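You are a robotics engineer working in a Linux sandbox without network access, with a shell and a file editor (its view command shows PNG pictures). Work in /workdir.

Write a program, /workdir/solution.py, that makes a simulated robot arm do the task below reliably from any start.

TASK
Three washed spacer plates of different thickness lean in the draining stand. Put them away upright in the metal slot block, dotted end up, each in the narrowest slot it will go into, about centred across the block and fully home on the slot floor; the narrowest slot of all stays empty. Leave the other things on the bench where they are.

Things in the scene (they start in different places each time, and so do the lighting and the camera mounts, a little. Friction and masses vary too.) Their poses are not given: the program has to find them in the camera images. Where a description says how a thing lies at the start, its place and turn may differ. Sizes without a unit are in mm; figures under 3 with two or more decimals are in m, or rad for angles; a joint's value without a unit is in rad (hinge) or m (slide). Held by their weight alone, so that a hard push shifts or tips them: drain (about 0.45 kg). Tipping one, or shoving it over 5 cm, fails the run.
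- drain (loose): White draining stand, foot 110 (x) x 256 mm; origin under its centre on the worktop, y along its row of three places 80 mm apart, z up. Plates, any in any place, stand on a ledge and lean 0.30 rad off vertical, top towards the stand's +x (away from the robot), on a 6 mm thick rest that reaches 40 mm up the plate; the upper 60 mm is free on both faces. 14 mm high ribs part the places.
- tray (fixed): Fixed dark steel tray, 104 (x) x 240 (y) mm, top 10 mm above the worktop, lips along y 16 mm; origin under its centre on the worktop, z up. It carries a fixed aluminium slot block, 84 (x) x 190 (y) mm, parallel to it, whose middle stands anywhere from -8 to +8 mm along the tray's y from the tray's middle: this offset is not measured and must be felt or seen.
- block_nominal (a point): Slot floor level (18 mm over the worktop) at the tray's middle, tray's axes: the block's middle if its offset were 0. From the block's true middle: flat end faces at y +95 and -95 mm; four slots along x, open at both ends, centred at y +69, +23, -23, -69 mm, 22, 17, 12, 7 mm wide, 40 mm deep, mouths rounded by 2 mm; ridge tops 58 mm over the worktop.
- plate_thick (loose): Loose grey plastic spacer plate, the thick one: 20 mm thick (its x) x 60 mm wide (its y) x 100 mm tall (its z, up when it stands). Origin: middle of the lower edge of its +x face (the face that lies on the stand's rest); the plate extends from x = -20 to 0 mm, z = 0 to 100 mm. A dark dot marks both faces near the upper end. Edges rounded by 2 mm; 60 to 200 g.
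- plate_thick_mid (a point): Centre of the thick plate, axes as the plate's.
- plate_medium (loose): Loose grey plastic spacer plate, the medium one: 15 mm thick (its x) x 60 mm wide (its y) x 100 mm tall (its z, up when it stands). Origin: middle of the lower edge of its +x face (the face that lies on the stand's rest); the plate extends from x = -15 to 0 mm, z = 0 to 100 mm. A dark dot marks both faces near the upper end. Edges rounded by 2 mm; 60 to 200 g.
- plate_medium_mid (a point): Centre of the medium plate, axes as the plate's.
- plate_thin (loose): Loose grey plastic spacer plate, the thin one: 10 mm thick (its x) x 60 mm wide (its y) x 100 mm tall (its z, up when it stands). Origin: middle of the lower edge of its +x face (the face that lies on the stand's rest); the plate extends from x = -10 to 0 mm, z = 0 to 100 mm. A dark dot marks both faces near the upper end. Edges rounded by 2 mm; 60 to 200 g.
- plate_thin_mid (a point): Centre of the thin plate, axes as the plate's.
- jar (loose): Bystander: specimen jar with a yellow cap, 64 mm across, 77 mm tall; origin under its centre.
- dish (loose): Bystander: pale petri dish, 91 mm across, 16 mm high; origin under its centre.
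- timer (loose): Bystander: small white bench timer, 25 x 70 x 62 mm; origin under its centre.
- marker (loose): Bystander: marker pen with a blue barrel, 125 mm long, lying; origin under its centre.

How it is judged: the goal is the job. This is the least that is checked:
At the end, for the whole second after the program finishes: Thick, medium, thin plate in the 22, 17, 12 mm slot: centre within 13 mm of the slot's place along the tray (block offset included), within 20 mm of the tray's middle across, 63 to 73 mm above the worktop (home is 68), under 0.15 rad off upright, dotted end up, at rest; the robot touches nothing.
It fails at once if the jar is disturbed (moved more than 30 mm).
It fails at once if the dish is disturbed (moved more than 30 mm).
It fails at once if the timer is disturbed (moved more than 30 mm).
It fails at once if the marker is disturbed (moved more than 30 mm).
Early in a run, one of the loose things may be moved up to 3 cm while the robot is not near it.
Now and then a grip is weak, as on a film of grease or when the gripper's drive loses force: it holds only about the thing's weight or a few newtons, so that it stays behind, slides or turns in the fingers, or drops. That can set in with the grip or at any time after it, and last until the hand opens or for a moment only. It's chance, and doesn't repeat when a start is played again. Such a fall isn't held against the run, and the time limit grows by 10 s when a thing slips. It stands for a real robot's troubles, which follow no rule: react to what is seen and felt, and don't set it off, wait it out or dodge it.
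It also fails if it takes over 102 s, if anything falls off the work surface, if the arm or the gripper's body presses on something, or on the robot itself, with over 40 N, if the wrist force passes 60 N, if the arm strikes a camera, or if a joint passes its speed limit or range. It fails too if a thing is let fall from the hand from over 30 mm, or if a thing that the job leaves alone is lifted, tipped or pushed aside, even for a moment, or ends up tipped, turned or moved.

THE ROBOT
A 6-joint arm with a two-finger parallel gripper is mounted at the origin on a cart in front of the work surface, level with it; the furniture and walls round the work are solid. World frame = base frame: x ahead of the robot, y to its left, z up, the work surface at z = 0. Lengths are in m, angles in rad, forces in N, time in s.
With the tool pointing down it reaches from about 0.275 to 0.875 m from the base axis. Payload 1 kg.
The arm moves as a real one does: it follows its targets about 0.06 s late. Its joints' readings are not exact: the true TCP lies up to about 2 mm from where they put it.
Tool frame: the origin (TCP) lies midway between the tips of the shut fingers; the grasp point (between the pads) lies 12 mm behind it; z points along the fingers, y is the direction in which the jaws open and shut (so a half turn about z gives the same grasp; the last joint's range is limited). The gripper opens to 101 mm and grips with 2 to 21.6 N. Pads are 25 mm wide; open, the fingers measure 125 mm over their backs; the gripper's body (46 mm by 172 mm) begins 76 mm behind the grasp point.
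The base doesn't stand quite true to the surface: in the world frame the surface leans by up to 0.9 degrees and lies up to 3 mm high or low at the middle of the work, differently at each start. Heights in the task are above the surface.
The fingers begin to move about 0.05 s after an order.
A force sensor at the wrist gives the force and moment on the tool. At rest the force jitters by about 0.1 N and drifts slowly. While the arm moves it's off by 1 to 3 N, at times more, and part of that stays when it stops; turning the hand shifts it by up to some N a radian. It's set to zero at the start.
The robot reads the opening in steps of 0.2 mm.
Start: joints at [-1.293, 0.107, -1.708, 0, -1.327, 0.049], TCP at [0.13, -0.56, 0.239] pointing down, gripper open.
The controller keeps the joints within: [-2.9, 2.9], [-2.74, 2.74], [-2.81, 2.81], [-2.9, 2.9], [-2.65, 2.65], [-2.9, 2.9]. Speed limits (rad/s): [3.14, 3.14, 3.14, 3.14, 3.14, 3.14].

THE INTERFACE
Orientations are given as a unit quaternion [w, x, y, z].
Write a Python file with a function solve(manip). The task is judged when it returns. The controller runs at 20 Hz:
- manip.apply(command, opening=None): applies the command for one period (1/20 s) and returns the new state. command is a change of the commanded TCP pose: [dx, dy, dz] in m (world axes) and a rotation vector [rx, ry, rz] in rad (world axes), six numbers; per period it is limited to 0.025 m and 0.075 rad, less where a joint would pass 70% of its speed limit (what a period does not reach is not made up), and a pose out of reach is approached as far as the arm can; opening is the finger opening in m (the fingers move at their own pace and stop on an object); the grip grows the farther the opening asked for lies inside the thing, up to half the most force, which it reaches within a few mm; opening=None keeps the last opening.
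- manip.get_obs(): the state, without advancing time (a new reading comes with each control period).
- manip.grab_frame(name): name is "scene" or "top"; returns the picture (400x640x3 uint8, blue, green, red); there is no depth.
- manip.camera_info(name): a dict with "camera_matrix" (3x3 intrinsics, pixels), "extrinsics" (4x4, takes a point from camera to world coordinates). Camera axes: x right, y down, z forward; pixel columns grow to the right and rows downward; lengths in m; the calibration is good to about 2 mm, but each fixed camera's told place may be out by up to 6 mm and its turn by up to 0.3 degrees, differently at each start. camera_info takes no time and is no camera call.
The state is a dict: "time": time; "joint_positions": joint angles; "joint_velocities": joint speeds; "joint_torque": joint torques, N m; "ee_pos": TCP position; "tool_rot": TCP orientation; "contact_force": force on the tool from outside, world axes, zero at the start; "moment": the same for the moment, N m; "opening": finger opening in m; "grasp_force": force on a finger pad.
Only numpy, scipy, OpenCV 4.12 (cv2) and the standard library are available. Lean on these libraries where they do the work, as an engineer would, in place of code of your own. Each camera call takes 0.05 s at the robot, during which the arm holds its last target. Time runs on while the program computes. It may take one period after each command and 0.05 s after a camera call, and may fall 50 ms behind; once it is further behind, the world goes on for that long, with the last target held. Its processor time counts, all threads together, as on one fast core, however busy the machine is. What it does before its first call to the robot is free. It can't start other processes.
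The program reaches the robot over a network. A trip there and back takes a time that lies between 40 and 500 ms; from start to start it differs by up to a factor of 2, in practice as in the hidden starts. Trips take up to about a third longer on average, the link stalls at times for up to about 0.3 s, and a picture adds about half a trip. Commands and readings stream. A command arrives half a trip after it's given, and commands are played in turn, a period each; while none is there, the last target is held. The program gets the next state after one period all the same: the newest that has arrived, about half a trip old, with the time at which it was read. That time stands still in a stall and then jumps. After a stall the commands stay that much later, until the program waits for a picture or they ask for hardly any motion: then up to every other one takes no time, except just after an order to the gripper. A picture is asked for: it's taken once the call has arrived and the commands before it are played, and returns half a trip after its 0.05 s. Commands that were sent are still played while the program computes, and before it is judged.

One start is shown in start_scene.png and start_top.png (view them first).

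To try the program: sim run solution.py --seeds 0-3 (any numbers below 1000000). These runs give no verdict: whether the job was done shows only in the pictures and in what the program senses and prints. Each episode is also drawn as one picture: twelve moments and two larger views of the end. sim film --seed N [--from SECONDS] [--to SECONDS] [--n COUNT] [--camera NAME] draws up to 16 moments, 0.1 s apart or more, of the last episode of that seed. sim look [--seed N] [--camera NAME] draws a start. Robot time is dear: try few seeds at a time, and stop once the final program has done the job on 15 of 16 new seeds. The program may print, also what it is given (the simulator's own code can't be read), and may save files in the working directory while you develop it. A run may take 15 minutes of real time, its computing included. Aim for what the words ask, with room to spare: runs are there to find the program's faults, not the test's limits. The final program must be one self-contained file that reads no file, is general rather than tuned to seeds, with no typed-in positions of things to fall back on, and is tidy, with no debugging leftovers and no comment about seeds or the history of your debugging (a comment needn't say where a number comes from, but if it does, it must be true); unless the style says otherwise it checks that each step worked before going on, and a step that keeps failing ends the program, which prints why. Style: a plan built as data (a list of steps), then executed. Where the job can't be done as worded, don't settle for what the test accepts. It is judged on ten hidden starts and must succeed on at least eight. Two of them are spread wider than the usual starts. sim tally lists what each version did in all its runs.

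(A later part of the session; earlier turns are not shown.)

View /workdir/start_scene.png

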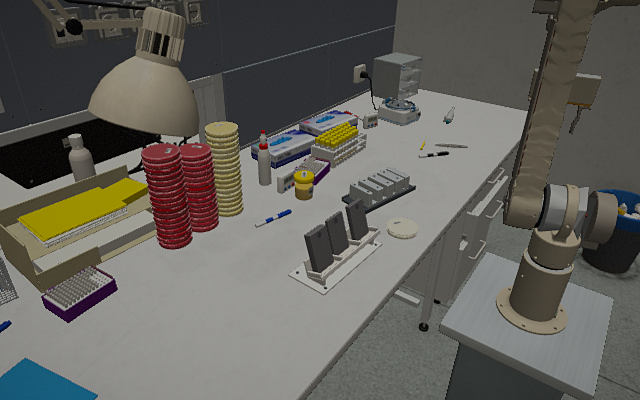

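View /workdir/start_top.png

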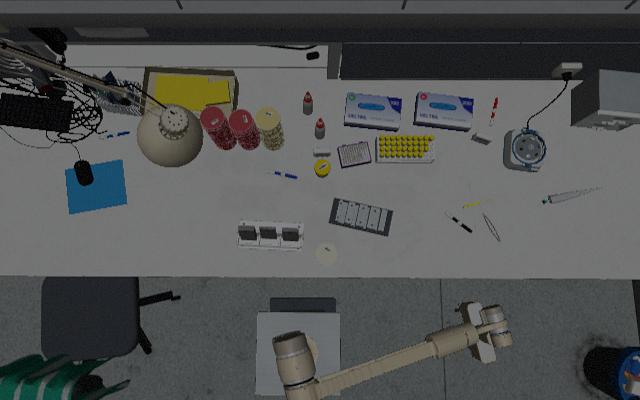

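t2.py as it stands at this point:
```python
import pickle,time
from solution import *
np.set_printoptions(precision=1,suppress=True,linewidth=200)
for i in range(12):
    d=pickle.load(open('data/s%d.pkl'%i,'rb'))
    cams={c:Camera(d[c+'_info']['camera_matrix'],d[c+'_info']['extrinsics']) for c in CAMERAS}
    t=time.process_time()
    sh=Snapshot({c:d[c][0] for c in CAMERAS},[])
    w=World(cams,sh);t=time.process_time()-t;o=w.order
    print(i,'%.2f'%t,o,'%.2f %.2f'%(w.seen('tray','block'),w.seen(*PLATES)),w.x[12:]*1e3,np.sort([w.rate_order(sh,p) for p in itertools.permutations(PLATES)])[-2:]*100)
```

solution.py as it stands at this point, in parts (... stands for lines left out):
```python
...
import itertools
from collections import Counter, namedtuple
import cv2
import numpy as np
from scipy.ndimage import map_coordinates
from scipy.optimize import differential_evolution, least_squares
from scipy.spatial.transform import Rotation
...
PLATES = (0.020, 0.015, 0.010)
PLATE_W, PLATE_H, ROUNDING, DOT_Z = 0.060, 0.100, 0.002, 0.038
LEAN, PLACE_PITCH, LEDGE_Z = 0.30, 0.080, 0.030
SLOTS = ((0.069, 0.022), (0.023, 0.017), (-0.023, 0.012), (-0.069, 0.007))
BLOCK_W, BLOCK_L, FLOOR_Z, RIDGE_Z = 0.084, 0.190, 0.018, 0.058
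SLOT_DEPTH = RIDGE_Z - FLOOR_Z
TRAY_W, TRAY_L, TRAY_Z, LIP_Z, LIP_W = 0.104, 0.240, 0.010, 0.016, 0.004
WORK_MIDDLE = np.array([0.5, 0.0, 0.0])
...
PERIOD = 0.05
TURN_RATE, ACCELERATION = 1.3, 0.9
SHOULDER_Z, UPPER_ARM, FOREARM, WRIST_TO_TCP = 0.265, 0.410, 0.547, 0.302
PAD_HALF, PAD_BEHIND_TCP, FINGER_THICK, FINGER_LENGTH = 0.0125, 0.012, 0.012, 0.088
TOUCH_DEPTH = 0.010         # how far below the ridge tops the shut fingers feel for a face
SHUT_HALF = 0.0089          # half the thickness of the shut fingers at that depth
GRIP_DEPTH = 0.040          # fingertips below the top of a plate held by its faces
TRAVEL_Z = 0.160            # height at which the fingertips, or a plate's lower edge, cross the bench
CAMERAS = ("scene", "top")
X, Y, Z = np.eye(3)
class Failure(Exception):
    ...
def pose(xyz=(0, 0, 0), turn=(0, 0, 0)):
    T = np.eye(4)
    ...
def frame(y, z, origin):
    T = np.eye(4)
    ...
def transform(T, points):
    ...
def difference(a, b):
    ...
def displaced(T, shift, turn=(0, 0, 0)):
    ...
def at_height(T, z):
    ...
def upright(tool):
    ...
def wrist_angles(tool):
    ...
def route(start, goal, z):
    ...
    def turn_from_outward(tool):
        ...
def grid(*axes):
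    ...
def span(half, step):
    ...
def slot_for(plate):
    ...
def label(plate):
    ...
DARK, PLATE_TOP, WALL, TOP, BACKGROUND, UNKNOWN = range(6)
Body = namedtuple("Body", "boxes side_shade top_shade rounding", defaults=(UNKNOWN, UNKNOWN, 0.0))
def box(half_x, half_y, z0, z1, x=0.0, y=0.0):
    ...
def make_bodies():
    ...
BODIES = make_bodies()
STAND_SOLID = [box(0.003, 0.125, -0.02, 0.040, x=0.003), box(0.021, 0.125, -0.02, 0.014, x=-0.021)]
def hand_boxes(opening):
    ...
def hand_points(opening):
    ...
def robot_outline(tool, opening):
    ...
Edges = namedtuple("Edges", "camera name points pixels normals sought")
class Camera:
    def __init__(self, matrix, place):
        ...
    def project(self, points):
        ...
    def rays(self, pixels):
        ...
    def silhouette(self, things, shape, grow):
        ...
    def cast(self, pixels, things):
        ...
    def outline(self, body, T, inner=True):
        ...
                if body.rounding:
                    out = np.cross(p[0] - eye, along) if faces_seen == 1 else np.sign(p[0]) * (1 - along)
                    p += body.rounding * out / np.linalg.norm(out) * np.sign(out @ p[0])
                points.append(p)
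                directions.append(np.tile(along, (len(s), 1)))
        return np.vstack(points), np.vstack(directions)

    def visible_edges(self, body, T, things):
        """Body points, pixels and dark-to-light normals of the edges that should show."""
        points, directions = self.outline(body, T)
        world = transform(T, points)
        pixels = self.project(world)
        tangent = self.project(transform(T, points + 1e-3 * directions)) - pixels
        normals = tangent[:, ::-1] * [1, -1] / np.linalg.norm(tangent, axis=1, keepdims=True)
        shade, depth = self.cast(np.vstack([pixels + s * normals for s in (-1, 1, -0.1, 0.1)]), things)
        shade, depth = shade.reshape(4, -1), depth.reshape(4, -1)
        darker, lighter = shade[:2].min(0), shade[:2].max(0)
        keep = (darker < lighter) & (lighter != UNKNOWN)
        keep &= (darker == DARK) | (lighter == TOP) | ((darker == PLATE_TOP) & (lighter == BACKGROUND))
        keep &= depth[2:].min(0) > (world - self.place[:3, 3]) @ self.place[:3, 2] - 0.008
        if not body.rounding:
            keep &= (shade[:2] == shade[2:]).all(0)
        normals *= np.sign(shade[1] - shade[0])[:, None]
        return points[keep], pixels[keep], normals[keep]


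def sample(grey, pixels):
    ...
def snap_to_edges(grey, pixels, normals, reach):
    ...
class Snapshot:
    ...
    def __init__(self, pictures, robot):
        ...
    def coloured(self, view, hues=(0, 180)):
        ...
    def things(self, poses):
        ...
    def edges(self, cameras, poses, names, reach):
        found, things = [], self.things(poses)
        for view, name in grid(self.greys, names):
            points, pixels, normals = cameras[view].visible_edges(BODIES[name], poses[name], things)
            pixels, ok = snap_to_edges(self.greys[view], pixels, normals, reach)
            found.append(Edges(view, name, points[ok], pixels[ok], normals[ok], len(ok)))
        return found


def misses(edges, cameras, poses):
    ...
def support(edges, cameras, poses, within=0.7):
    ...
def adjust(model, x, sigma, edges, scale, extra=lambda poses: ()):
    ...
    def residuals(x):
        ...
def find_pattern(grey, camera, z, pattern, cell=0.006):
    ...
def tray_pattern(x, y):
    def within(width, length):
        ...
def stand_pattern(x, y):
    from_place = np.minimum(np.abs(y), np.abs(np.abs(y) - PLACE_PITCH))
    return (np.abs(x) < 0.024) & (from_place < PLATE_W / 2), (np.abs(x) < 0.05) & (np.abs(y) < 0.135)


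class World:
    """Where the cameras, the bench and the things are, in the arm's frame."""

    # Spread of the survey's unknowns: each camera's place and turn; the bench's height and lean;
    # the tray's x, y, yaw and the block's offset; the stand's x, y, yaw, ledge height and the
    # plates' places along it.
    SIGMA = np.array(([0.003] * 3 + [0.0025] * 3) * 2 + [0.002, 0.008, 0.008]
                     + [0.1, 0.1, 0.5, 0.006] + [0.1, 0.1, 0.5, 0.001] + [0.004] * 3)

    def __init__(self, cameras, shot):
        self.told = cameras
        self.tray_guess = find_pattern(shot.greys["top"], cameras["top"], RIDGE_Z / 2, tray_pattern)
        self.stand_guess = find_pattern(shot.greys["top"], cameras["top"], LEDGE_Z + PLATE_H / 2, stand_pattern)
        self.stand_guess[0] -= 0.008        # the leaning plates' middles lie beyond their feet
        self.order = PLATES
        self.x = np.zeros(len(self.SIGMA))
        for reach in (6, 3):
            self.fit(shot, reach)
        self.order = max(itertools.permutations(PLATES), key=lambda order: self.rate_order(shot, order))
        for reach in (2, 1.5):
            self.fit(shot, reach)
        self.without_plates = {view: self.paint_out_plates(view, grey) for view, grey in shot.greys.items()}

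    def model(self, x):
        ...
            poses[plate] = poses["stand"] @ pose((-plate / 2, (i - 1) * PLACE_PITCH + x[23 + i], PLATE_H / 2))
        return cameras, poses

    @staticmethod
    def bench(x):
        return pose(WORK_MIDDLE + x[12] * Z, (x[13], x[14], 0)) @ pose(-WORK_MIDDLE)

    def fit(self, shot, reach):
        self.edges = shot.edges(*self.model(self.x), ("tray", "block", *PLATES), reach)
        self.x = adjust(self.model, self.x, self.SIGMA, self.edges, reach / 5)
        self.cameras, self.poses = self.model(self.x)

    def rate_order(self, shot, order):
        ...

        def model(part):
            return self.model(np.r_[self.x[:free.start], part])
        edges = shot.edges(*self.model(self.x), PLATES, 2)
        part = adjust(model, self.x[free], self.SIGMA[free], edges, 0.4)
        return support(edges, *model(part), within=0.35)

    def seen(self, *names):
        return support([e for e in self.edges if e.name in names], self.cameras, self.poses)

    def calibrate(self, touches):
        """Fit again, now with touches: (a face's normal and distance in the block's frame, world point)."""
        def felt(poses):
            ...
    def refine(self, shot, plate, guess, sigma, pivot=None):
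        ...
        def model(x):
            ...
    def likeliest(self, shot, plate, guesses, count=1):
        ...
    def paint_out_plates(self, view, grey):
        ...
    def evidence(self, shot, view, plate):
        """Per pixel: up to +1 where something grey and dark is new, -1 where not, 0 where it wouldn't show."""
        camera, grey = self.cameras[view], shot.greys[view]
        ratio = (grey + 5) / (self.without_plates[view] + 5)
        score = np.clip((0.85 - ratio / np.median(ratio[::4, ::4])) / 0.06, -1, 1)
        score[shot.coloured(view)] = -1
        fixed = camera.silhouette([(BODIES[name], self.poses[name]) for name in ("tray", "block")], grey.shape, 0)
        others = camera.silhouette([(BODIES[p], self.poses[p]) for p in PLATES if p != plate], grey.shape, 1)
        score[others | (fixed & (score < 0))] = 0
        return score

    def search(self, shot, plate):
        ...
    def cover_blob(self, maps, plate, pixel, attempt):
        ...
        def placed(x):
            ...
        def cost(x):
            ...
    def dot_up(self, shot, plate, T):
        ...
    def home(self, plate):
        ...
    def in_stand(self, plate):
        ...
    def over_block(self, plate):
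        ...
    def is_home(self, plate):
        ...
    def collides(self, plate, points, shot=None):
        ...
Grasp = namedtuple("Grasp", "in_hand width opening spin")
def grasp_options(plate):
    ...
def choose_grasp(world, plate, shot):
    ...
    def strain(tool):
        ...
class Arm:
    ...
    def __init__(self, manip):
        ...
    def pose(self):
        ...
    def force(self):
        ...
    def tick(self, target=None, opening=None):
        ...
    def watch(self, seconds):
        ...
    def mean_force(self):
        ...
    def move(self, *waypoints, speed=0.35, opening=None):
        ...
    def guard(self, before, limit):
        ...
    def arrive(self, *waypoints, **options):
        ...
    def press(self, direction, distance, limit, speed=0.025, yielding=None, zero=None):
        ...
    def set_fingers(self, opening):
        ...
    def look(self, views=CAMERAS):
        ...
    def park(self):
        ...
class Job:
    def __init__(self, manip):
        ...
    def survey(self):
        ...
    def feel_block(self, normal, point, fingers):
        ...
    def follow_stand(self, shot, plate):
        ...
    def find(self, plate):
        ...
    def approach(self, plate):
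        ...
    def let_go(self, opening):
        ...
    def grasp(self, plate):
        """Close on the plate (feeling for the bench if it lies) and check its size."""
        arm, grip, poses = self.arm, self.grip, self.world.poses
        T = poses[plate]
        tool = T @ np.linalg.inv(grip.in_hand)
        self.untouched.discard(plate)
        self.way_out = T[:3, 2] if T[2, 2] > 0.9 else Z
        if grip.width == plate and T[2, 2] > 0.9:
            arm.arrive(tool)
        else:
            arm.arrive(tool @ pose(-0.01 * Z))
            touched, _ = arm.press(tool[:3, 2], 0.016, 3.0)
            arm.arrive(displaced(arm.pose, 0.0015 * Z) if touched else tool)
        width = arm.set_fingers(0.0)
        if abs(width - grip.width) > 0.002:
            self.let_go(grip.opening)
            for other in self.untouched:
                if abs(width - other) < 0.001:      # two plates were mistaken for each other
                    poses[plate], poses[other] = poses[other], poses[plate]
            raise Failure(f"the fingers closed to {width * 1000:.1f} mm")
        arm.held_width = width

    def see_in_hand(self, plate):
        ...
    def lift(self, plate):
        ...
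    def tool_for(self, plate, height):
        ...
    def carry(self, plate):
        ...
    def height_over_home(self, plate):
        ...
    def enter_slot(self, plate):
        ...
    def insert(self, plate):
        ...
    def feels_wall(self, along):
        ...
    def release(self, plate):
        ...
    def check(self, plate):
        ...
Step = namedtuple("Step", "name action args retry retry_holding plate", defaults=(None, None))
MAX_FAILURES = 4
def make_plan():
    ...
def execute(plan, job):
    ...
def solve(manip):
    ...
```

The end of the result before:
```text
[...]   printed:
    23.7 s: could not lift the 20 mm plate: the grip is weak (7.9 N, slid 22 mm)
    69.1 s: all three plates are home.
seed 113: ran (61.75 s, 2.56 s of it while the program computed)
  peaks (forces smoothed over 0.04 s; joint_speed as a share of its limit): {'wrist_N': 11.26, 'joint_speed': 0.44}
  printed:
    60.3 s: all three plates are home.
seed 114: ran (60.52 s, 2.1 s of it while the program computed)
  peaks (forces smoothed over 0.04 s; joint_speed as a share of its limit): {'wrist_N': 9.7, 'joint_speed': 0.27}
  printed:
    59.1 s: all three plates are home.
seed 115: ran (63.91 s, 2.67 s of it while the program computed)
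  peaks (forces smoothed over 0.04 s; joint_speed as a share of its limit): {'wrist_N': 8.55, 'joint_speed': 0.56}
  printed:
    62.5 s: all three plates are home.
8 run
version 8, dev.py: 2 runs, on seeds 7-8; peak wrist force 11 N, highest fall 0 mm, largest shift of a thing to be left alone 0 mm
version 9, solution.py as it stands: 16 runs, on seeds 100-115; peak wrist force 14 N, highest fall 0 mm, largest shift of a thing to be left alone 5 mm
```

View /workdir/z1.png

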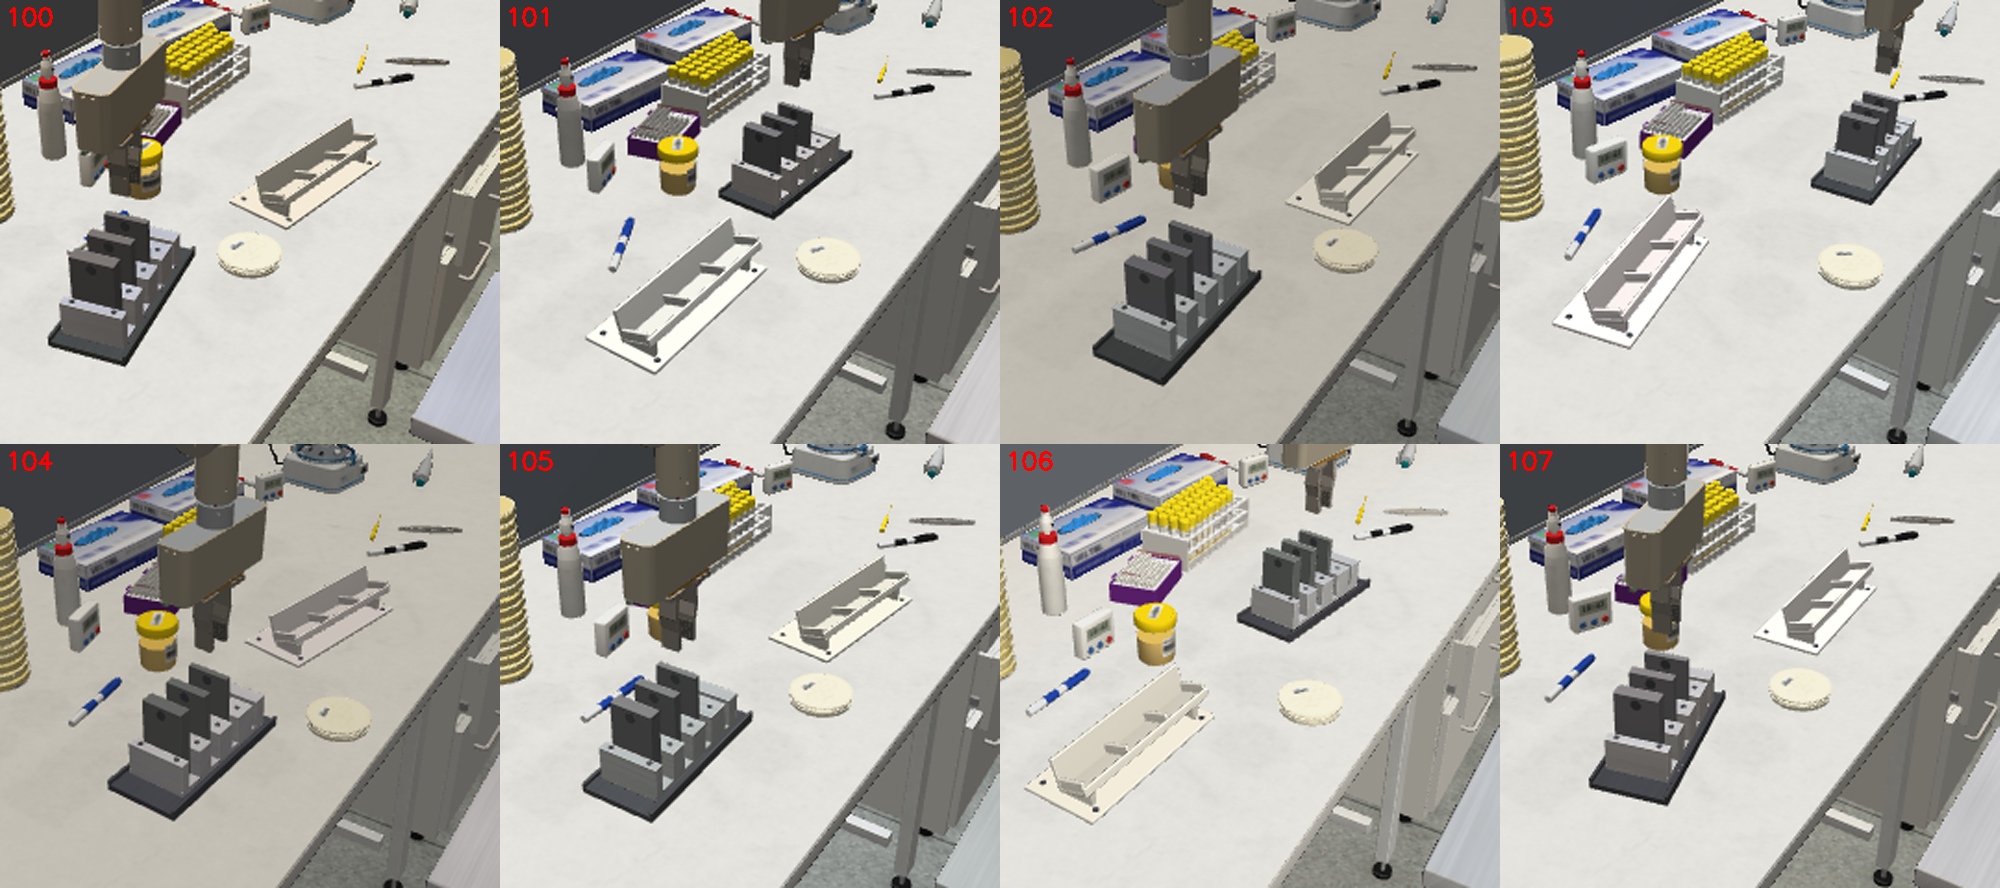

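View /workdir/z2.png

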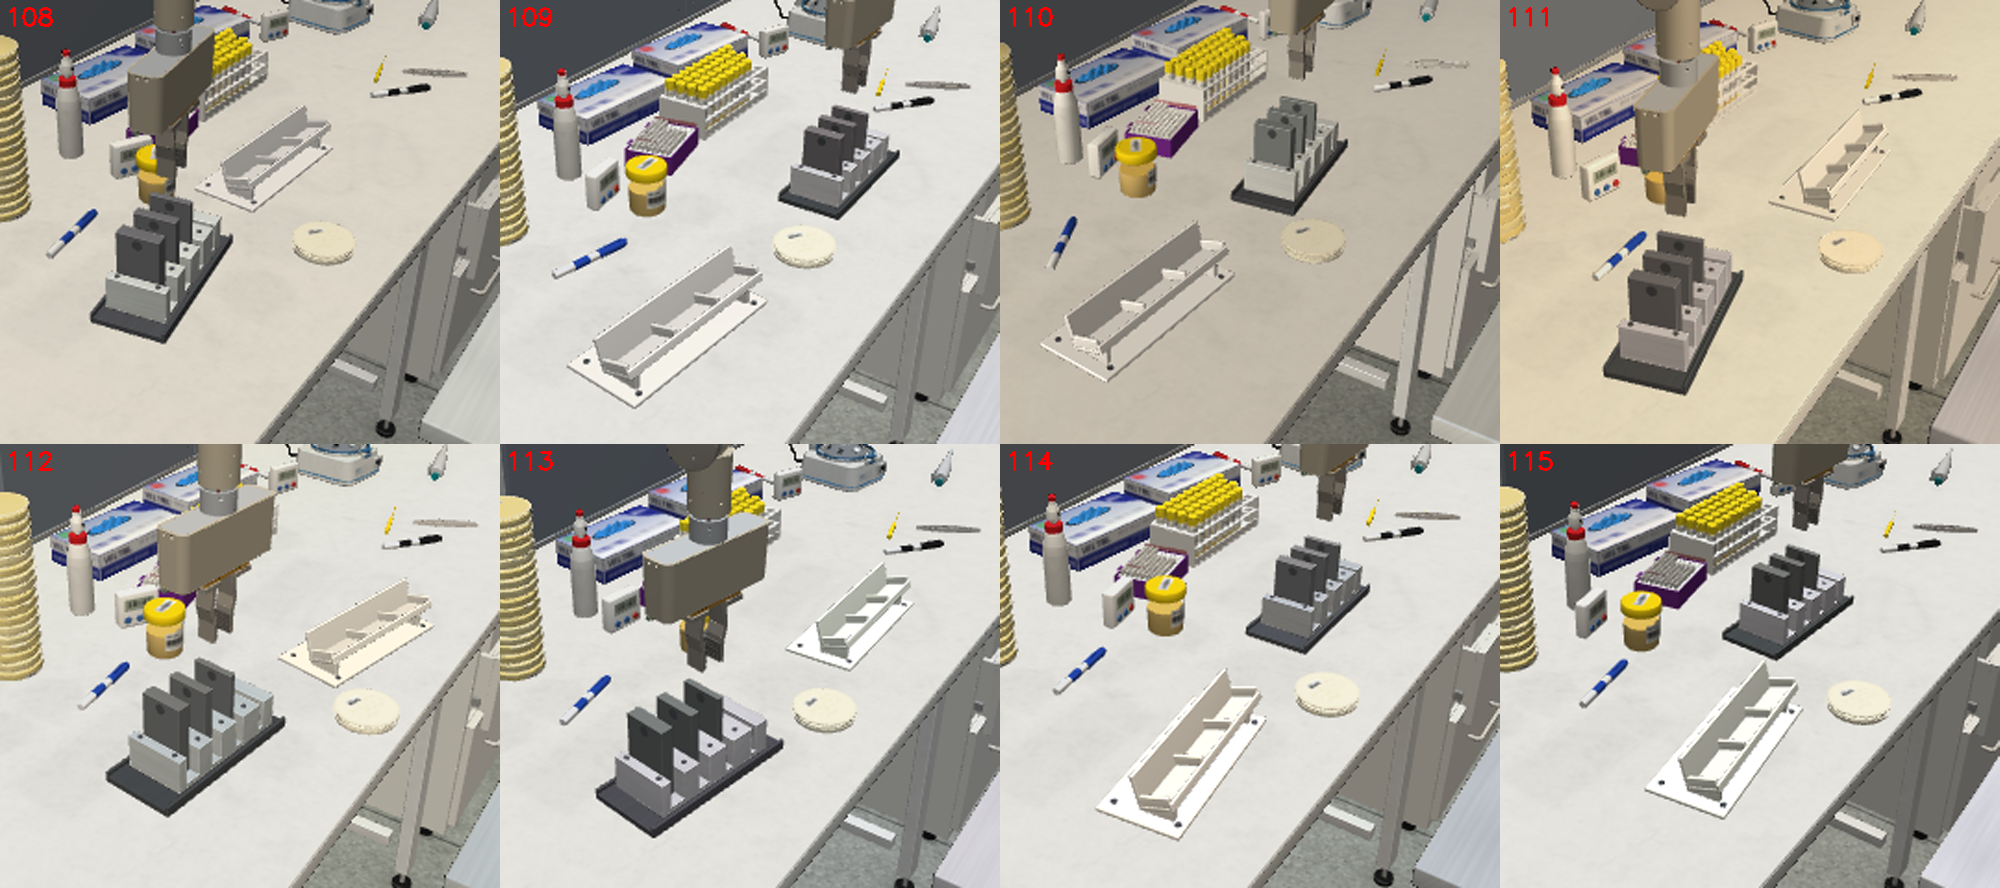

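```bash
cd /workdir; sim film --seed 112 --from 17.5 --to 24 --n 12; sim film --seed 110 --from 0 --to 21 --n 4 --camera top; sim look --seed 110 --camera top; sim look --seed 110 --camera scene; ls -t pics | head -5; python3 - <<'E'
import cv2,glob,numpy as np
I=[]
for k in range(100,116):
    a=cv2.imread(glob.glob('/workdir/pics/film_34_%d.png'%k)[0] if k<108 else sorted(glob.glob('/workdir/pics/film_*_%d.png'%k))[-1])
    d=cv2.absdiff(a[:225,:300],a[450:675,900:])[70:190,90:230]
    d=cv2.resize(cv2.convertScaleAbs(d,alpha=4),None,fx=3.5,fy=3.5,interpolation=cv2.INTER_NEAREST); cv2.putText(d,str(k),(5,25),0,.8,(0,0,255),2); I.append(d)
cv2.imwrite('/workdir/z1.png',np.vstack([np.hstack(I[i:i+4]) for i in range(0,16,4)]))
E
```

View /workdir/z1.png

```text
picture: /workdir/pics/part_2_112.png
picture: /workdir/pics/part_3_110.png
picture: /workdir/pics/look_2.png
picture: /workdir/pics/look_3.png
look_3.png
look_2.png
part_3_110.png
part_2_112.png
film_42_115.png
```

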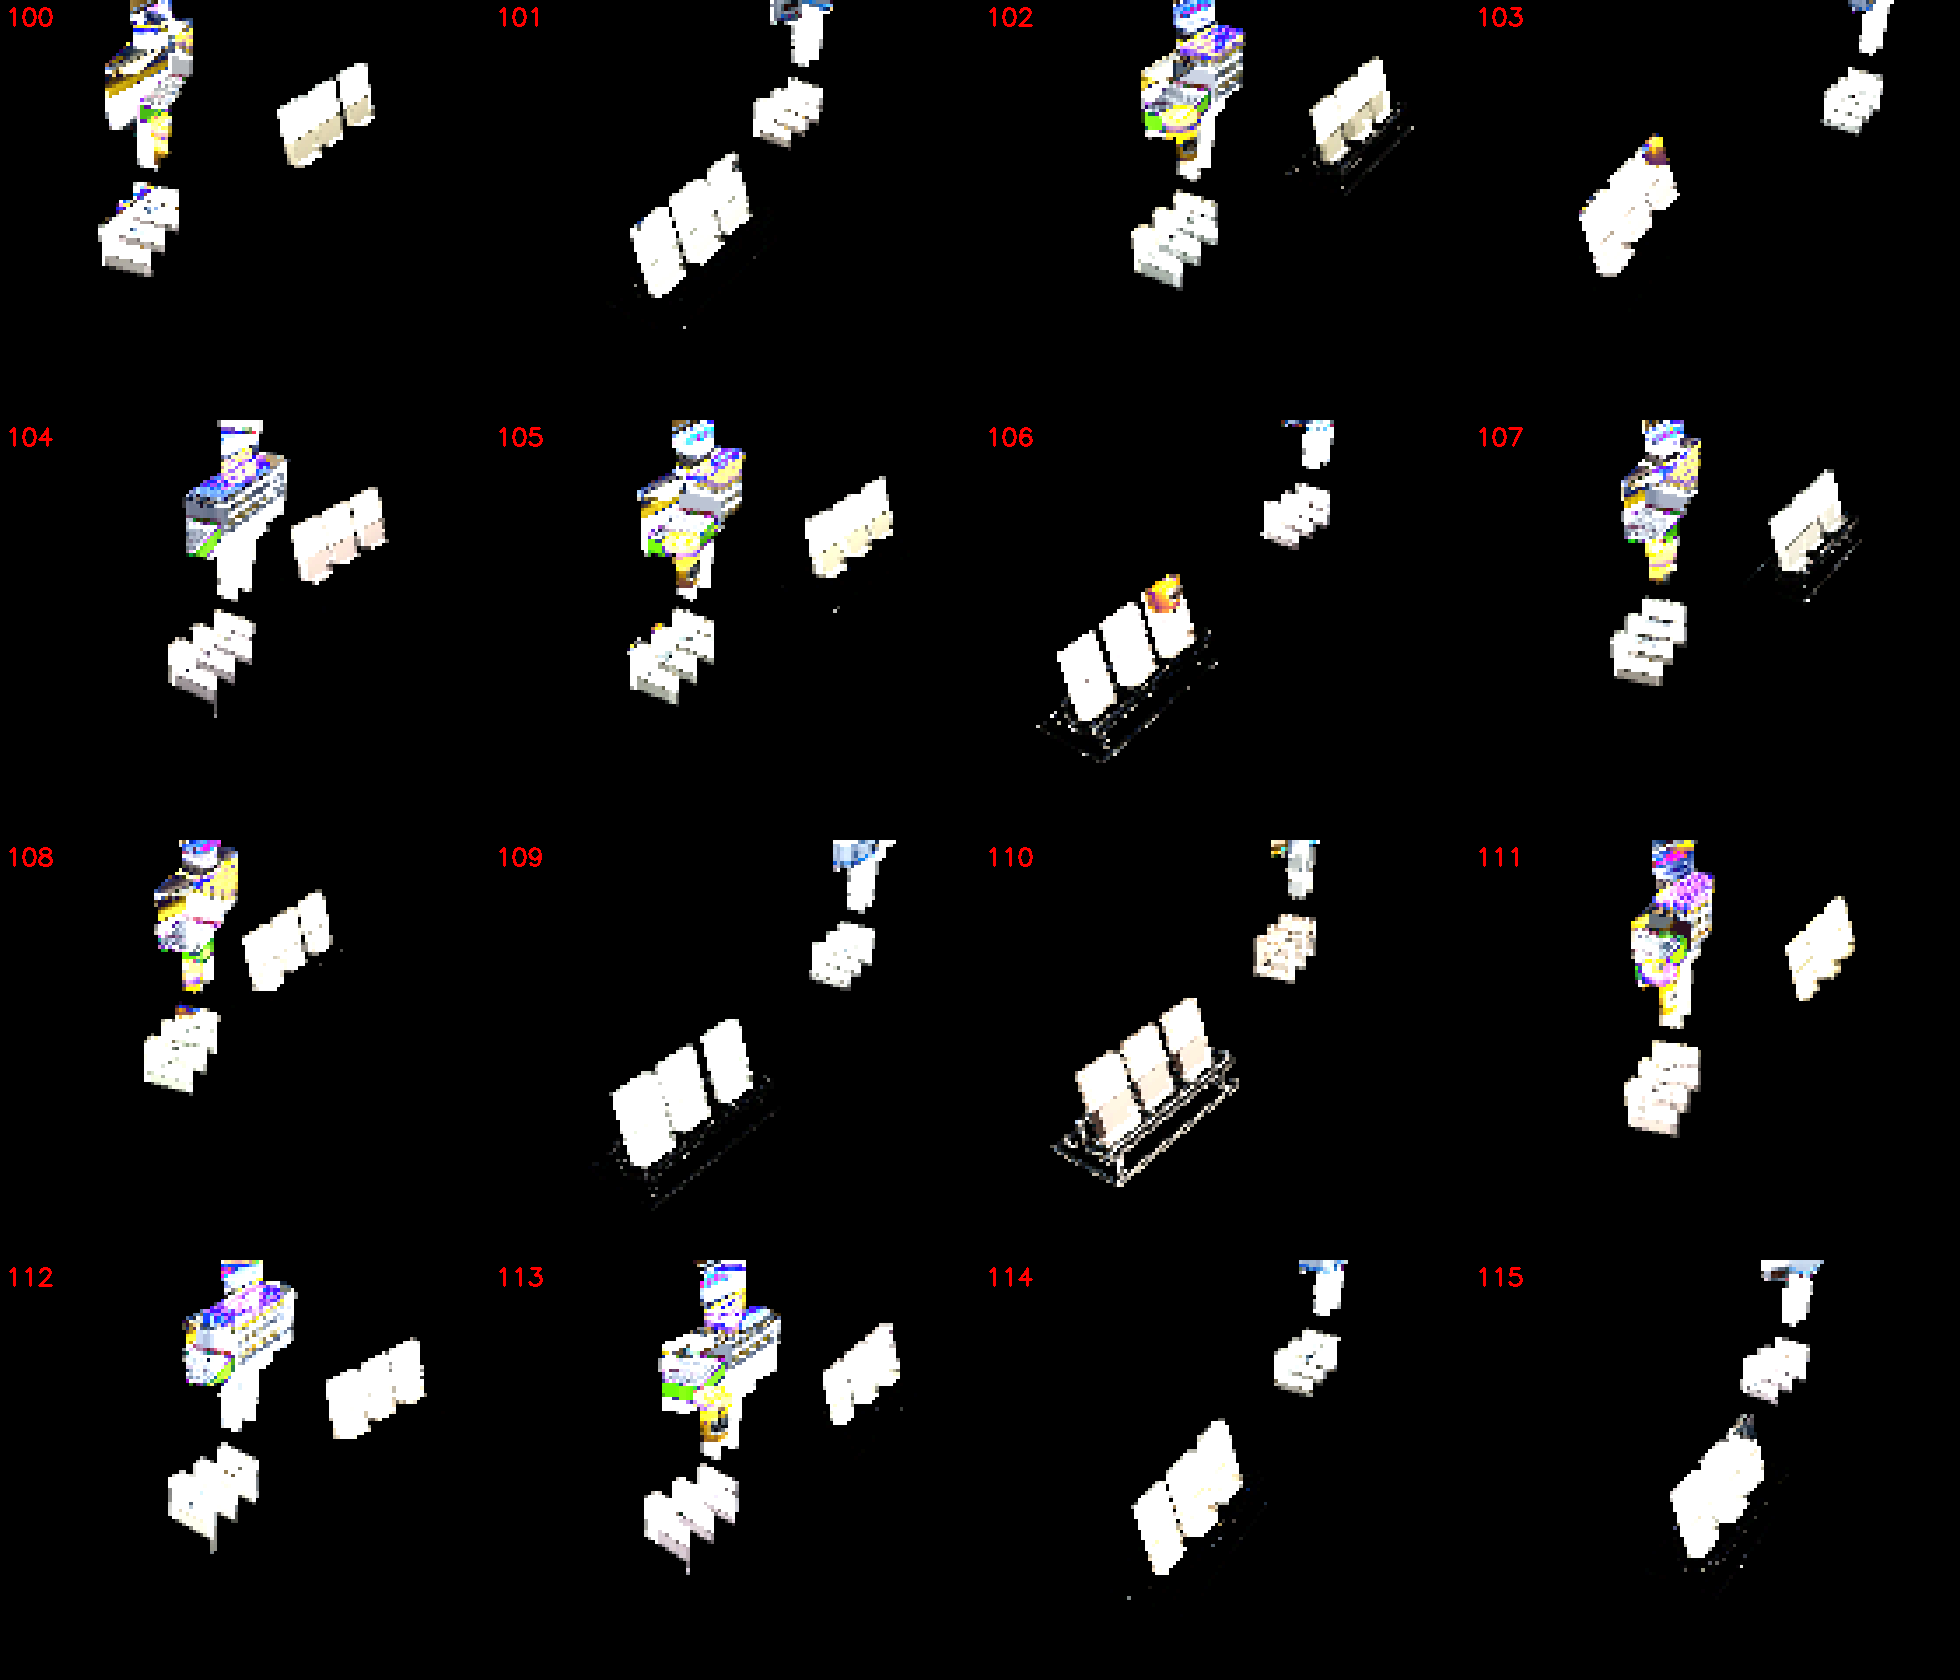

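```bash
cd /workdir; cat > probe.py <<'E'
import pickle
def solve(m):
    d={}
    for n in('scene','top'):
        d[n+'_info']=m.camera_info(n); d[n]=[m.grab_frame(n) for i in range(2)]
    pickle.dump(d,open('/workdir/data/s12.pkl','wb'))
E
sim run probe.py --seeds 110 | head -1; cat > t5.py <<'E'
import pickle
from solution import *
np.set_printoptions(precision=1,suppress=True,linewidth=200)
d=pickle.load(open('data/s12.pkl','rb')); ims=[]
cams={c:Camera(d[c+'_info']['camera_matrix'],d[c+'_info']['extrinsics']) for c in CAMERAS}
for k in (0,1):
    sh=Snapshot({c:d[c][k] for c in CAMERAS},[]); w=World(cams,sh); o=w.order
    print(o,w.seen('tray','block'),w.seen(*PLATES),w.x*1e3,[(p,round(w.rate_order(sh,p),2)) for p in itertools.permutations(PLATES)])
for c in CAMERAS:
    ce=w.cameras[c].project(w.poses[o[1]][:3,3]).astype(int)-60
    im=cv2.convertScaleAbs(cv2.resize(d[c][1][ce[1]:ce[1]+120,ce[0]:ce[0]+120],None,fx=7,fy=7,interpolation=cv2.INTER_CUBIC),alpha=1.5)
    for p in PLATES:
        for u in w.cameras[c].visible_edges(BODIES[p],w.poses[p],sh.things(w.poses))[1]: cv2.circle(im,tuple(((u-ce+.5)*7).astype(int)),2,(0,255,0),-1)
    ims.append(im)
cv2.imwrite('z1.png',np.hstack(ims))
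E
python3 t5.py
```

View /workdir/z1.png

```text
seed 110: ran (2.29 s)
(0.015, 0.02, 0.01) 0.7251051893408135 0.6447368421052632 [  1.7  -0.6  -1.8   0.3   1.8  -0.6   0.2  -2.3  -0.6   2.4   0.7   0.   -1.1   7.2  -8.2   9.8  -0.9  28.    1.1   5.9   0.9 -22.   -0.4   1.2  -1.4   0.2] [((0.02, 0.015, 0.01), np.float64(0.35)), ((0.02, 0.01, 0.015), np.float64(0.41)), ((0.015, 0.02, 0.01), np.float64(0.4)), ((0.015, 0.01, 0.02), np.float64(0.37)), ((0.01, 0.02, 0.015), np.float64(0.37)), ((0.01, 0.015, 0.02), np.float64(0.37))]
(0.015, 0.02, 0.01) 0.726507713884993 0.6630434782608695 [  1.7  -0.5  -1.7   0.3   1.7  -0.7   0.1  -2.3  -0.5   2.3   0.6   0.2  -1.    7.5  -8.3   9.8  -0.7  28.3   1.2   5.8   1.2 -19.5  -0.3   1.1  -1.4   0.3] [((0.02, 0.015, 0.01), np.float64(0.34)), ((0.02, 0.01, 0.015), np.float64(0.42)), ((0.015, 0.02, 0.01), np.float64(0.39)), ((0.015, 0.01, 0.02), np.float64(0.32)), ((0.01, 0.02, 0.015), np.float64(0.38)), ((0.01, 0.015, 0.02), np.float64(0.35))]
```

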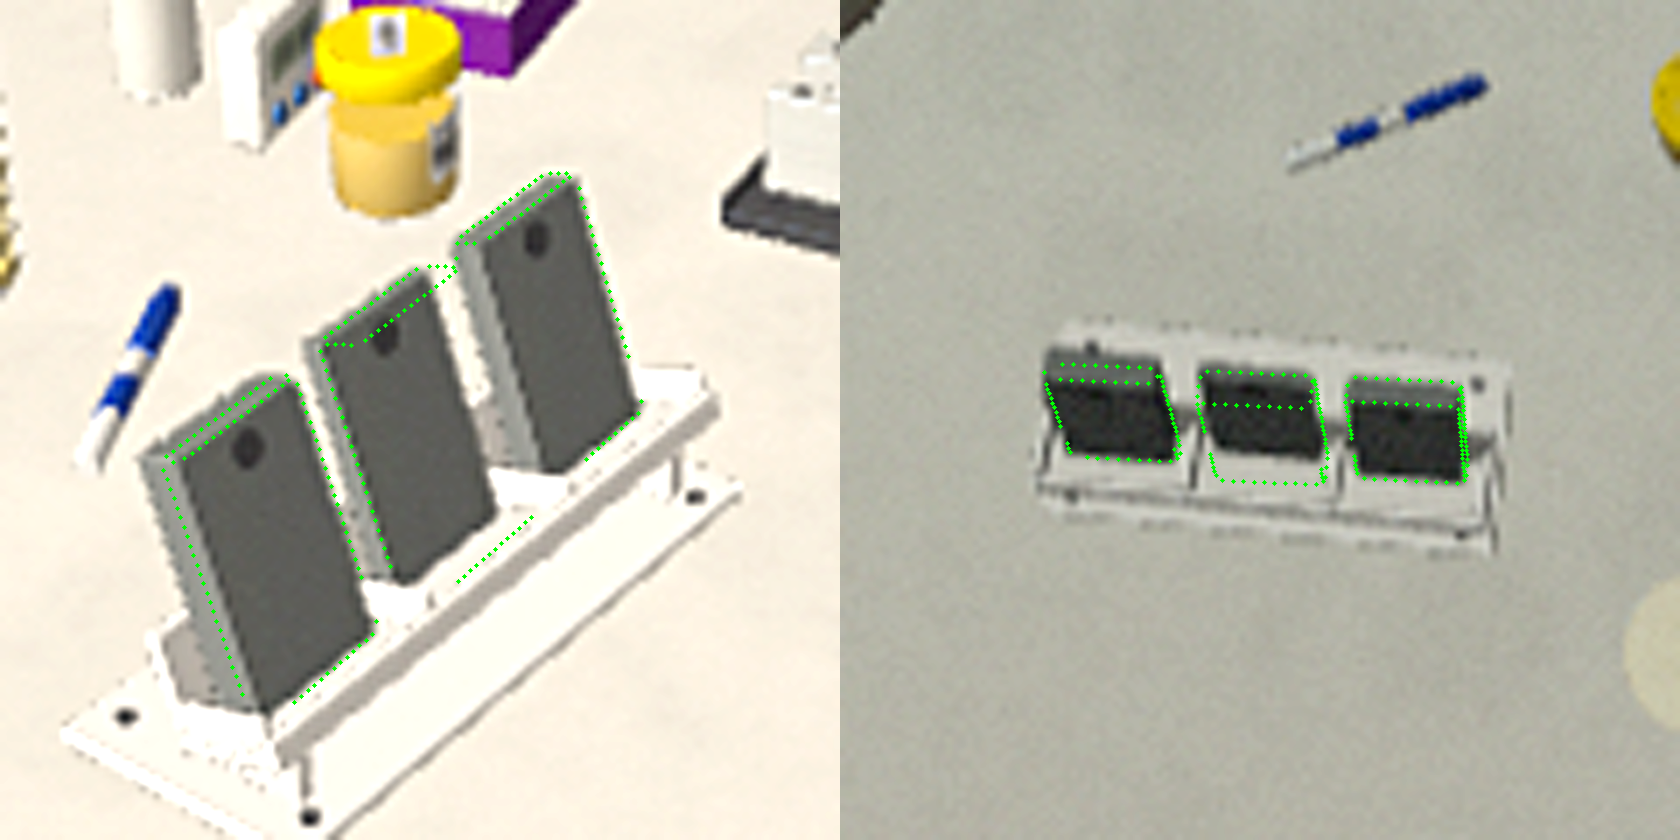

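```bash
cd /workdir; cp solution.py v9.py; python3 - <<'E'
exec(open('ed.py').read())
between("        self.order = PLATES\n","        self.without_plates",'''        self.order, self.x = PLATES, np.zeros(len(self.SIGMA))
        for reach in (6, 3):
            self.fit(shot, reach, ("tray", "block"))
        start = self.x
        fits = [self.fit_order(shot, order, start) for order in itertools.permutations(PLATES)]
        _, self.order, self.x = max(fits, key=lambda fit: fit[0])
        for reach in (2, 1.5):
            self.fit(shot, reach, ("tray", "block", *PLATES))
''')
between("    def fit(self, shot, reach)","    def seen(self",'''    def fit(self, shot, reach, names):
        self.edges = shot.edges(*self.model(self.x), names, reach)
        self.x = adjust(self.model, self.x, self.SIGMA, self.edges, reach / 5)
        self.cameras, self.poses = self.model(self.x)

    def fit_order(self, shot, order, start):
        """Fit the plates as standing in this order; return the pictures' support, the order and the fit."""
        self.order, self.x = order, start
        for reach in (6, 3, 1.5):
            self.fit(shot, reach, PLATES)
        return support(self.edges, self.cameras, self.poses, within=0.35), order, self.x

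''')
rep('''        self.untouched.discard(plate)
''','''        if self.world.in_stand(plate):      # err on the side that eases the plate off its rest
            tool = displaced(tool, -0.001 * poses["stand"][:3, 0])
        self.untouched.discard(plate)
''')
save()
E
cat > t2.py <<'E'
import pickle,time,glob,sys
from solution import *
np.set_printoptions(precision=1,suppress=True,linewidth=200)
_f=World.fit_order; R=[]
def fo(s,*a): r=_f(s,*a); R.append(r[0]); return r
World.fit_order=fo
rng=np.random.default_rng(int(sys.argv[1]))
for i in range(13):
    d=pickle.load(open('data/s%d.pkl'%i,'rb')); k=int(sys.argv[1])
    cams={c:Camera(d[c+'_info']['camera_matrix'],d[c+'_info']['extrinsics']@pose(rng.uniform(-.003,.003,3)*(k>0),rng.uniform(-.002,.002,3)*(k>0))) for c in CAMERAS}
    t=time.process_time(); R.clear()
    w=World(cams,Snapshot({c:d[c][k%2] for c in CAMERAS},[]));t=time.process_time()-t
    print(i,'%.1f'%t,[int(p*1000) for p in w.order],'%.2f %.2f'%(w.seen('tray','block'),w.seen(*PLATES)),np.sort(R)[-2:]*100)
E
export OMP_NUM_THREADS=1; for k in 0 1 2 3; do python3 t2.py $k > o$k & done; wait; paste o0 o1; paste o2 o3
```

```text
0 4.0 [10, 20, 15] 0.94 0.90 [54.2 70. ]	0 4.1 [10, 20, 15] 0.94 0.91 [52.5 71.8]
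1 4.3 [20, 15, 10] 0.80 0.93 [52.7 73.6]	1 4.4 [20, 15, 10] 0.80 0.93 [52.6 74.6]
2 3.9 [15, 20, 10] 0.95 0.88 [53.3 67.2]	2 4.4 [15, 20, 10] 0.94 0.88 [51.6 65. ]
3 4.7 [10, 20, 15] 0.92 0.94 [59.2 74.4]	3 4.5 [10, 20, 15] 0.91 0.96 [58.2 73.9]
4 4.4 [20, 10, 15] 0.83 0.91 [47.8 75.2]	4 4.9 [20, 10, 15] 0.83 0.91 [48.2 74.3]
5 3.8 [15, 10, 20] 0.83 0.93 [54.  73.7]	5 4.9 [15, 10, 20] 0.82 0.92 [52.9 72.8]
6 3.6 [15, 20, 10] 0.66 0.95 [58.5 78.8]	6 4.0 [15, 20, 10] 0.66 0.95 [56.4 78.5]
7 4.0 [20, 10, 15] 0.92 0.95 [51.3 77.2]	7 3.6 [20, 10, 15] 0.93 0.94 [50.6 78.1]
8 4.1 [15, 20, 10] 0.80 0.95 [58.2 77.1]	8 3.4 [15, 20, 10] 0.70 0.96 [58.5 77.2]
9 3.9 [15, 20, 10] 0.90 0.88 [56.2 70.2]	9 3.8 [15, 20, 10] 0.90 0.90 [55.3 69.1]
10 4.3 [10, 20, 15] 0.94 0.90 [54.2 75.7]	10 3.6 [10, 20, 15] 0.94 0.89 [55.1 75.1]
11 4.4 [10, 15, 20] 0.91 0.89 [50.  63.6]	11 4.0 [10, 15, 20] 0.90 0.88 [49.2 63.5]
12 3.6 [10, 20, 15] 0.53 0.64 [40.5 43.4]	12 3.8 [15, 10, 20] 0.70 0.93 [46.8 74.4]
0 4.1 [10, 20, 15] 0.89 0.90 [52.5 69.1]	0 3.9 [10, 20, 15] 0.94 0.91 [53.9 69.6]
1 3.9 [20, 15, 10] 0.80 0.93 [52.3 73.8]	1 4.2 [20, 15, 10] 0.69 0.92 [53.7 75.3]
2 4.4 [15, 20, 10] 0.94 0.88 [52.6 67.1]	2 4.0 [15, 20, 10] 0.95 0.88 [52.2 64.8]
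3 4.8 [10, 20, 15] 0.92 0.95 [57.6 73.9]	3 4.0 [10, 20, 15] 0.92 0.96 [57.7 74.7]
4 4.8 [20, 10, 15] 0.83 0.90 [48.6 73. ]	4 4.0 [20, 10, 15] 0.83 0.91 [47.1 73.9]
5 4.8 [15, 10, 20] 0.84 0.93 [55.5 73.1]	5 3.8 [15, 10, 20] 0.82 0.91 [52.  73.2]
6 4.9 [15, 20, 10] 0.65 0.96 [59.3 79.9]	6 4.0 [15, 20, 10] 0.79 0.95 [57.8 81.4]
7 3.9 [20, 10, 15] 0.95 0.95 [51.9 78.3]	7 4.0 [20, 10, 15] 0.95 0.95 [51.1 77.6]
8 3.5 [15, 20, 10] 0.91 0.94 [57.5 76.3]	8 3.8 [15, 20, 10] 0.91 0.94 [58.8 76.6]
9 4.4 [15, 20, 10] 0.90 0.89 [57.1 70.9]	9 4.2 [15, 20, 10] 0.90 0.89 [53.1 68.8]
10 4.4 [10, 20, 15] 0.94 0.90 [53.1 74.6]	10 4.7 [10, 20, 15] 0.94 0.89 [55.3 75.4]
11 3.7 [10, 15, 20] 0.73 0.90 [50.1 64.1]	11 4.8 [10, 15, 20] 0.91 0.89 [46.6 62.6]
12 3.9 [15, 10, 20] 0.53 0.58 [38.1 39.1]	12 4.7 [15, 10, 20] 0.62 0.92 [46.2 72.6]
```

```bash
cd /workdir; python3 - <<'E'
exec(open('ed.py').read())
between("        self.order, self.x = PLATES, np.zeros","        self.without_plates",'''        self.order, self.x = PLATES, np.zeros(len(self.SIGMA))
        for reach in (9, 6, 4, 3, 2):
            self.fit(shot, reach, ("tray", "block"))
        start = self.x
        fits = [self.fit_order(shot, order, start) for order in itertools.permutations(PLATES)]
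        _, self.order, self.x = max(fits, key=lambda fit: fit[0])
        for reach in (2.5, 2, 1.5):
            self.fit(shot, reach, ("tray", "block", *PLATES))
''')
between("    def fit_order(self","    def seen(self",'''    def fit_order(self, shot, order, start):
        """Fit the stand alone, with the plates in this order; return the support, the order and the fit."""
        self.order = order
        fixed, stand = np.split(start, [self.STAND])

        def model(stand):
            return self.model(np.r_[fixed, stand])
        for reach in (9, 5, 3.5, 2):
            edges = shot.edges(*model(stand), PLATES, reach)
            stand = adjust(model, stand, self.SIGMA[self.STAND:], edges, reach / 5)
        return support(edges, *model(stand), within=0.45), order, np.r_[fixed, stand]

''')
rep('''[0.004] * 3)

    def __init__(self, cameras, shot):''','''[0.004] * 3)
    STAND = 19      # where the stand's unknowns begin

    def __init__(self, cameras, shot):''')
rep("def visible_edges(self, body, T, things):","def visible_edges(self, body, T, things, outer_only=False):")
rep('''        if not body.rounding:
            keep &=''','''        if outer_only:
            keep &= lighter == BACKGROUND
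        if not body.rounding:
            keep &=''')
rep('''        found, things = [], self.things(poses)
''','''        """The edges seen within reach of the model's.  A wide reach is safe only for outer contours."""
        found, things = [], self.things(poses)
''')
rep("visible_edges(BODIES[name], poses[name], things)","visible_edges(BODIES[name], poses[name], things, reach > 3)")
save()
E
export OMP_NUM_THREADS=1; for k in 0 1 2 3; do python3 t2.py $k > o$k & done; wait; paste o0 o1; paste o2 o3
```

```text
0 3.6 [10, 20, 15] 0.94 0.91 [62.8 76.5]	0 3.7 [10, 20, 15] 0.94 0.91 [63.2 78.7]
1 3.6 [20, 15, 10] 0.80 0.94 [59.  80.9]	1 3.5 [20, 15, 10] 0.82 0.94 [57.3 77.1]
2 3.6 [15, 20, 10] 0.94 0.88 [58.8 74.4]	2 3.3 [15, 20, 10] 0.95 0.88 [59.  74.9]
3 3.3 [10, 20, 15] 0.91 0.94 [63.8 82.4]	3 3.6 [10, 20, 15] 0.91 0.96 [63.1 81.9]
4 3.3 [20, 10, 15] 0.83 0.91 [53.  77.2]	4 3.8 [20, 10, 15] 0.83 0.92 [54.1 76.6]
5 3.3 [15, 10, 20] 0.83 0.93 [62.3 82. ]	5 3.3 [15, 10, 20] 0.82 0.92 [61.6 82.2]
6 3.6 [15, 20, 10] 0.90 0.96 [64.4 83.1]	6 3.3 [15, 20, 10] 0.90 0.94 [61.3 68.9]
7 3.2 [20, 10, 15] 0.92 0.95 [59.1 76.9]	7 3.4 [20, 10, 15] 0.91 0.95 [60.5 79.8]
8 3.4 [15, 20, 10] 0.91 0.95 [65.8 80.5]	8 3.9 [15, 20, 10] 0.91 0.95 [65.1 73.5]
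9 3.3 [15, 20, 10] 0.91 0.89 [58.2 73.4]	9 3.8 [15, 20, 10] 0.91 0.90 [58.7 73.4]
10 3.7 [10, 20, 15] 0.94 0.90 [62.6 80. ]	10 3.5 [10, 20, 15] 0.95 0.89 [61.9 80.8]
11 3.6 [10, 15, 20] 0.91 0.90 [57.6 72. ]	11 3.3 [10, 15, 20] 0.91 0.89 [53.2 65.8]
12 3.5 [15, 10, 20] 0.72 0.82 [54.8 62.1]	12 3.6 [15, 10, 20] 0.72 0.93 [54.4 75.8]
0 4.4 [10, 20, 15] 0.94 0.90 [58.1 74.6]	0 4.3 [10, 20, 15] 0.94 0.92 [62.2 78.8]
1 3.7 [20, 15, 10] 0.81 0.94 [59.8 81.6]	1 4.1 [20, 15, 10] 0.82 0.93 [59.2 80.9]
2 3.4 [15, 20, 10] 0.94 0.89 [59.  73.5]	2 3.5 [15, 20, 10] 0.95 0.88 [59.3 73.7]
3 3.4 [10, 20, 15] 0.91 0.95 [66.  78.7]	3 3.5 [10, 20, 15] 0.91 0.95 [64.8 80.2]
4 3.3 [20, 10, 15] 0.83 0.90 [53.4 72.4]	4 3.9 [20, 10, 15] 0.83 0.91 [52.6 75.1]
5 3.3 [15, 10, 20] 0.83 0.93 [61. 82.]	5 4.1 [15, 10, 20] 0.82 0.92 [60.  81.3]
6 3.4 [15, 20, 10] 0.90 0.95 [65.1 83.7]	6 3.7 [15, 20, 10] 0.91 0.95 [65.9 86.7]
7 3.7 [20, 10, 15] 0.95 0.95 [59.1 73.6]	7 3.4 [20, 10, 15] 0.94 0.95 [60.9 75.3]
8 3.2 [15, 20, 10] 0.91 0.95 [64.7 75.8]	8 3.7 [15, 20, 10] 0.91 0.95 [65.4 85.2]
9 3.6 [15, 20, 10] 0.90 0.89 [61.1 71.6]	9 3.3 [15, 20, 10] 0.91 0.88 [57.8 71.4]
10 3.4 [10, 20, 15] 0.94 0.90 [64.1 78.2]	10 3.5 [10, 20, 15] 0.94 0.90 [64.9 80. ]
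11 3.2 [10, 15, 20] 0.92 0.89 [57.  72.7]	11 3.1 [10, 15, 20] 0.91 0.89 [55.2 69. ]
12 3.2 [15, 10, 20] 0.73 0.81 [54.7 57.8]	12 3.4 [15, 10, 20] 0.72 0.93 [56.2 76.3]
```

```bash
cd /workdir; sed -i 's/,\[(p,round.*$/)/; s/for k in (0,1)/for k in (1,0)/; s/d\[c\]\[1\]\[ce/d[c][0][ce/' t5.py; python3 t5.py
```

View /workdir/z1.png

```text
(0.015, 0.01, 0.02) 0.7285714285714285 0.8290398126463701 [  2.1  -0.8  -2.3   0.4   1.6  -0.8   0.2  -2.8  -1.1   2.3   0.6   0.6  -1.5   4.2 -14.    9.9  -1.   27.    1.3  10.9  -2.3 -66.8  -0.6   4.7   4.1  -8.8]
(0.015, 0.01, 0.02) 0.7240932642487047 0.8209302325581396 [  2.2  -0.6  -1.9   0.2   1.4  -0.9  -0.   -2.8  -1.4   2.2   0.3   0.9  -1.5   3.2 -14.6   9.5  -0.   26.6   1.1  10.6  -1.9 -68.1  -0.6   4.9   4.3  -9.2]
```

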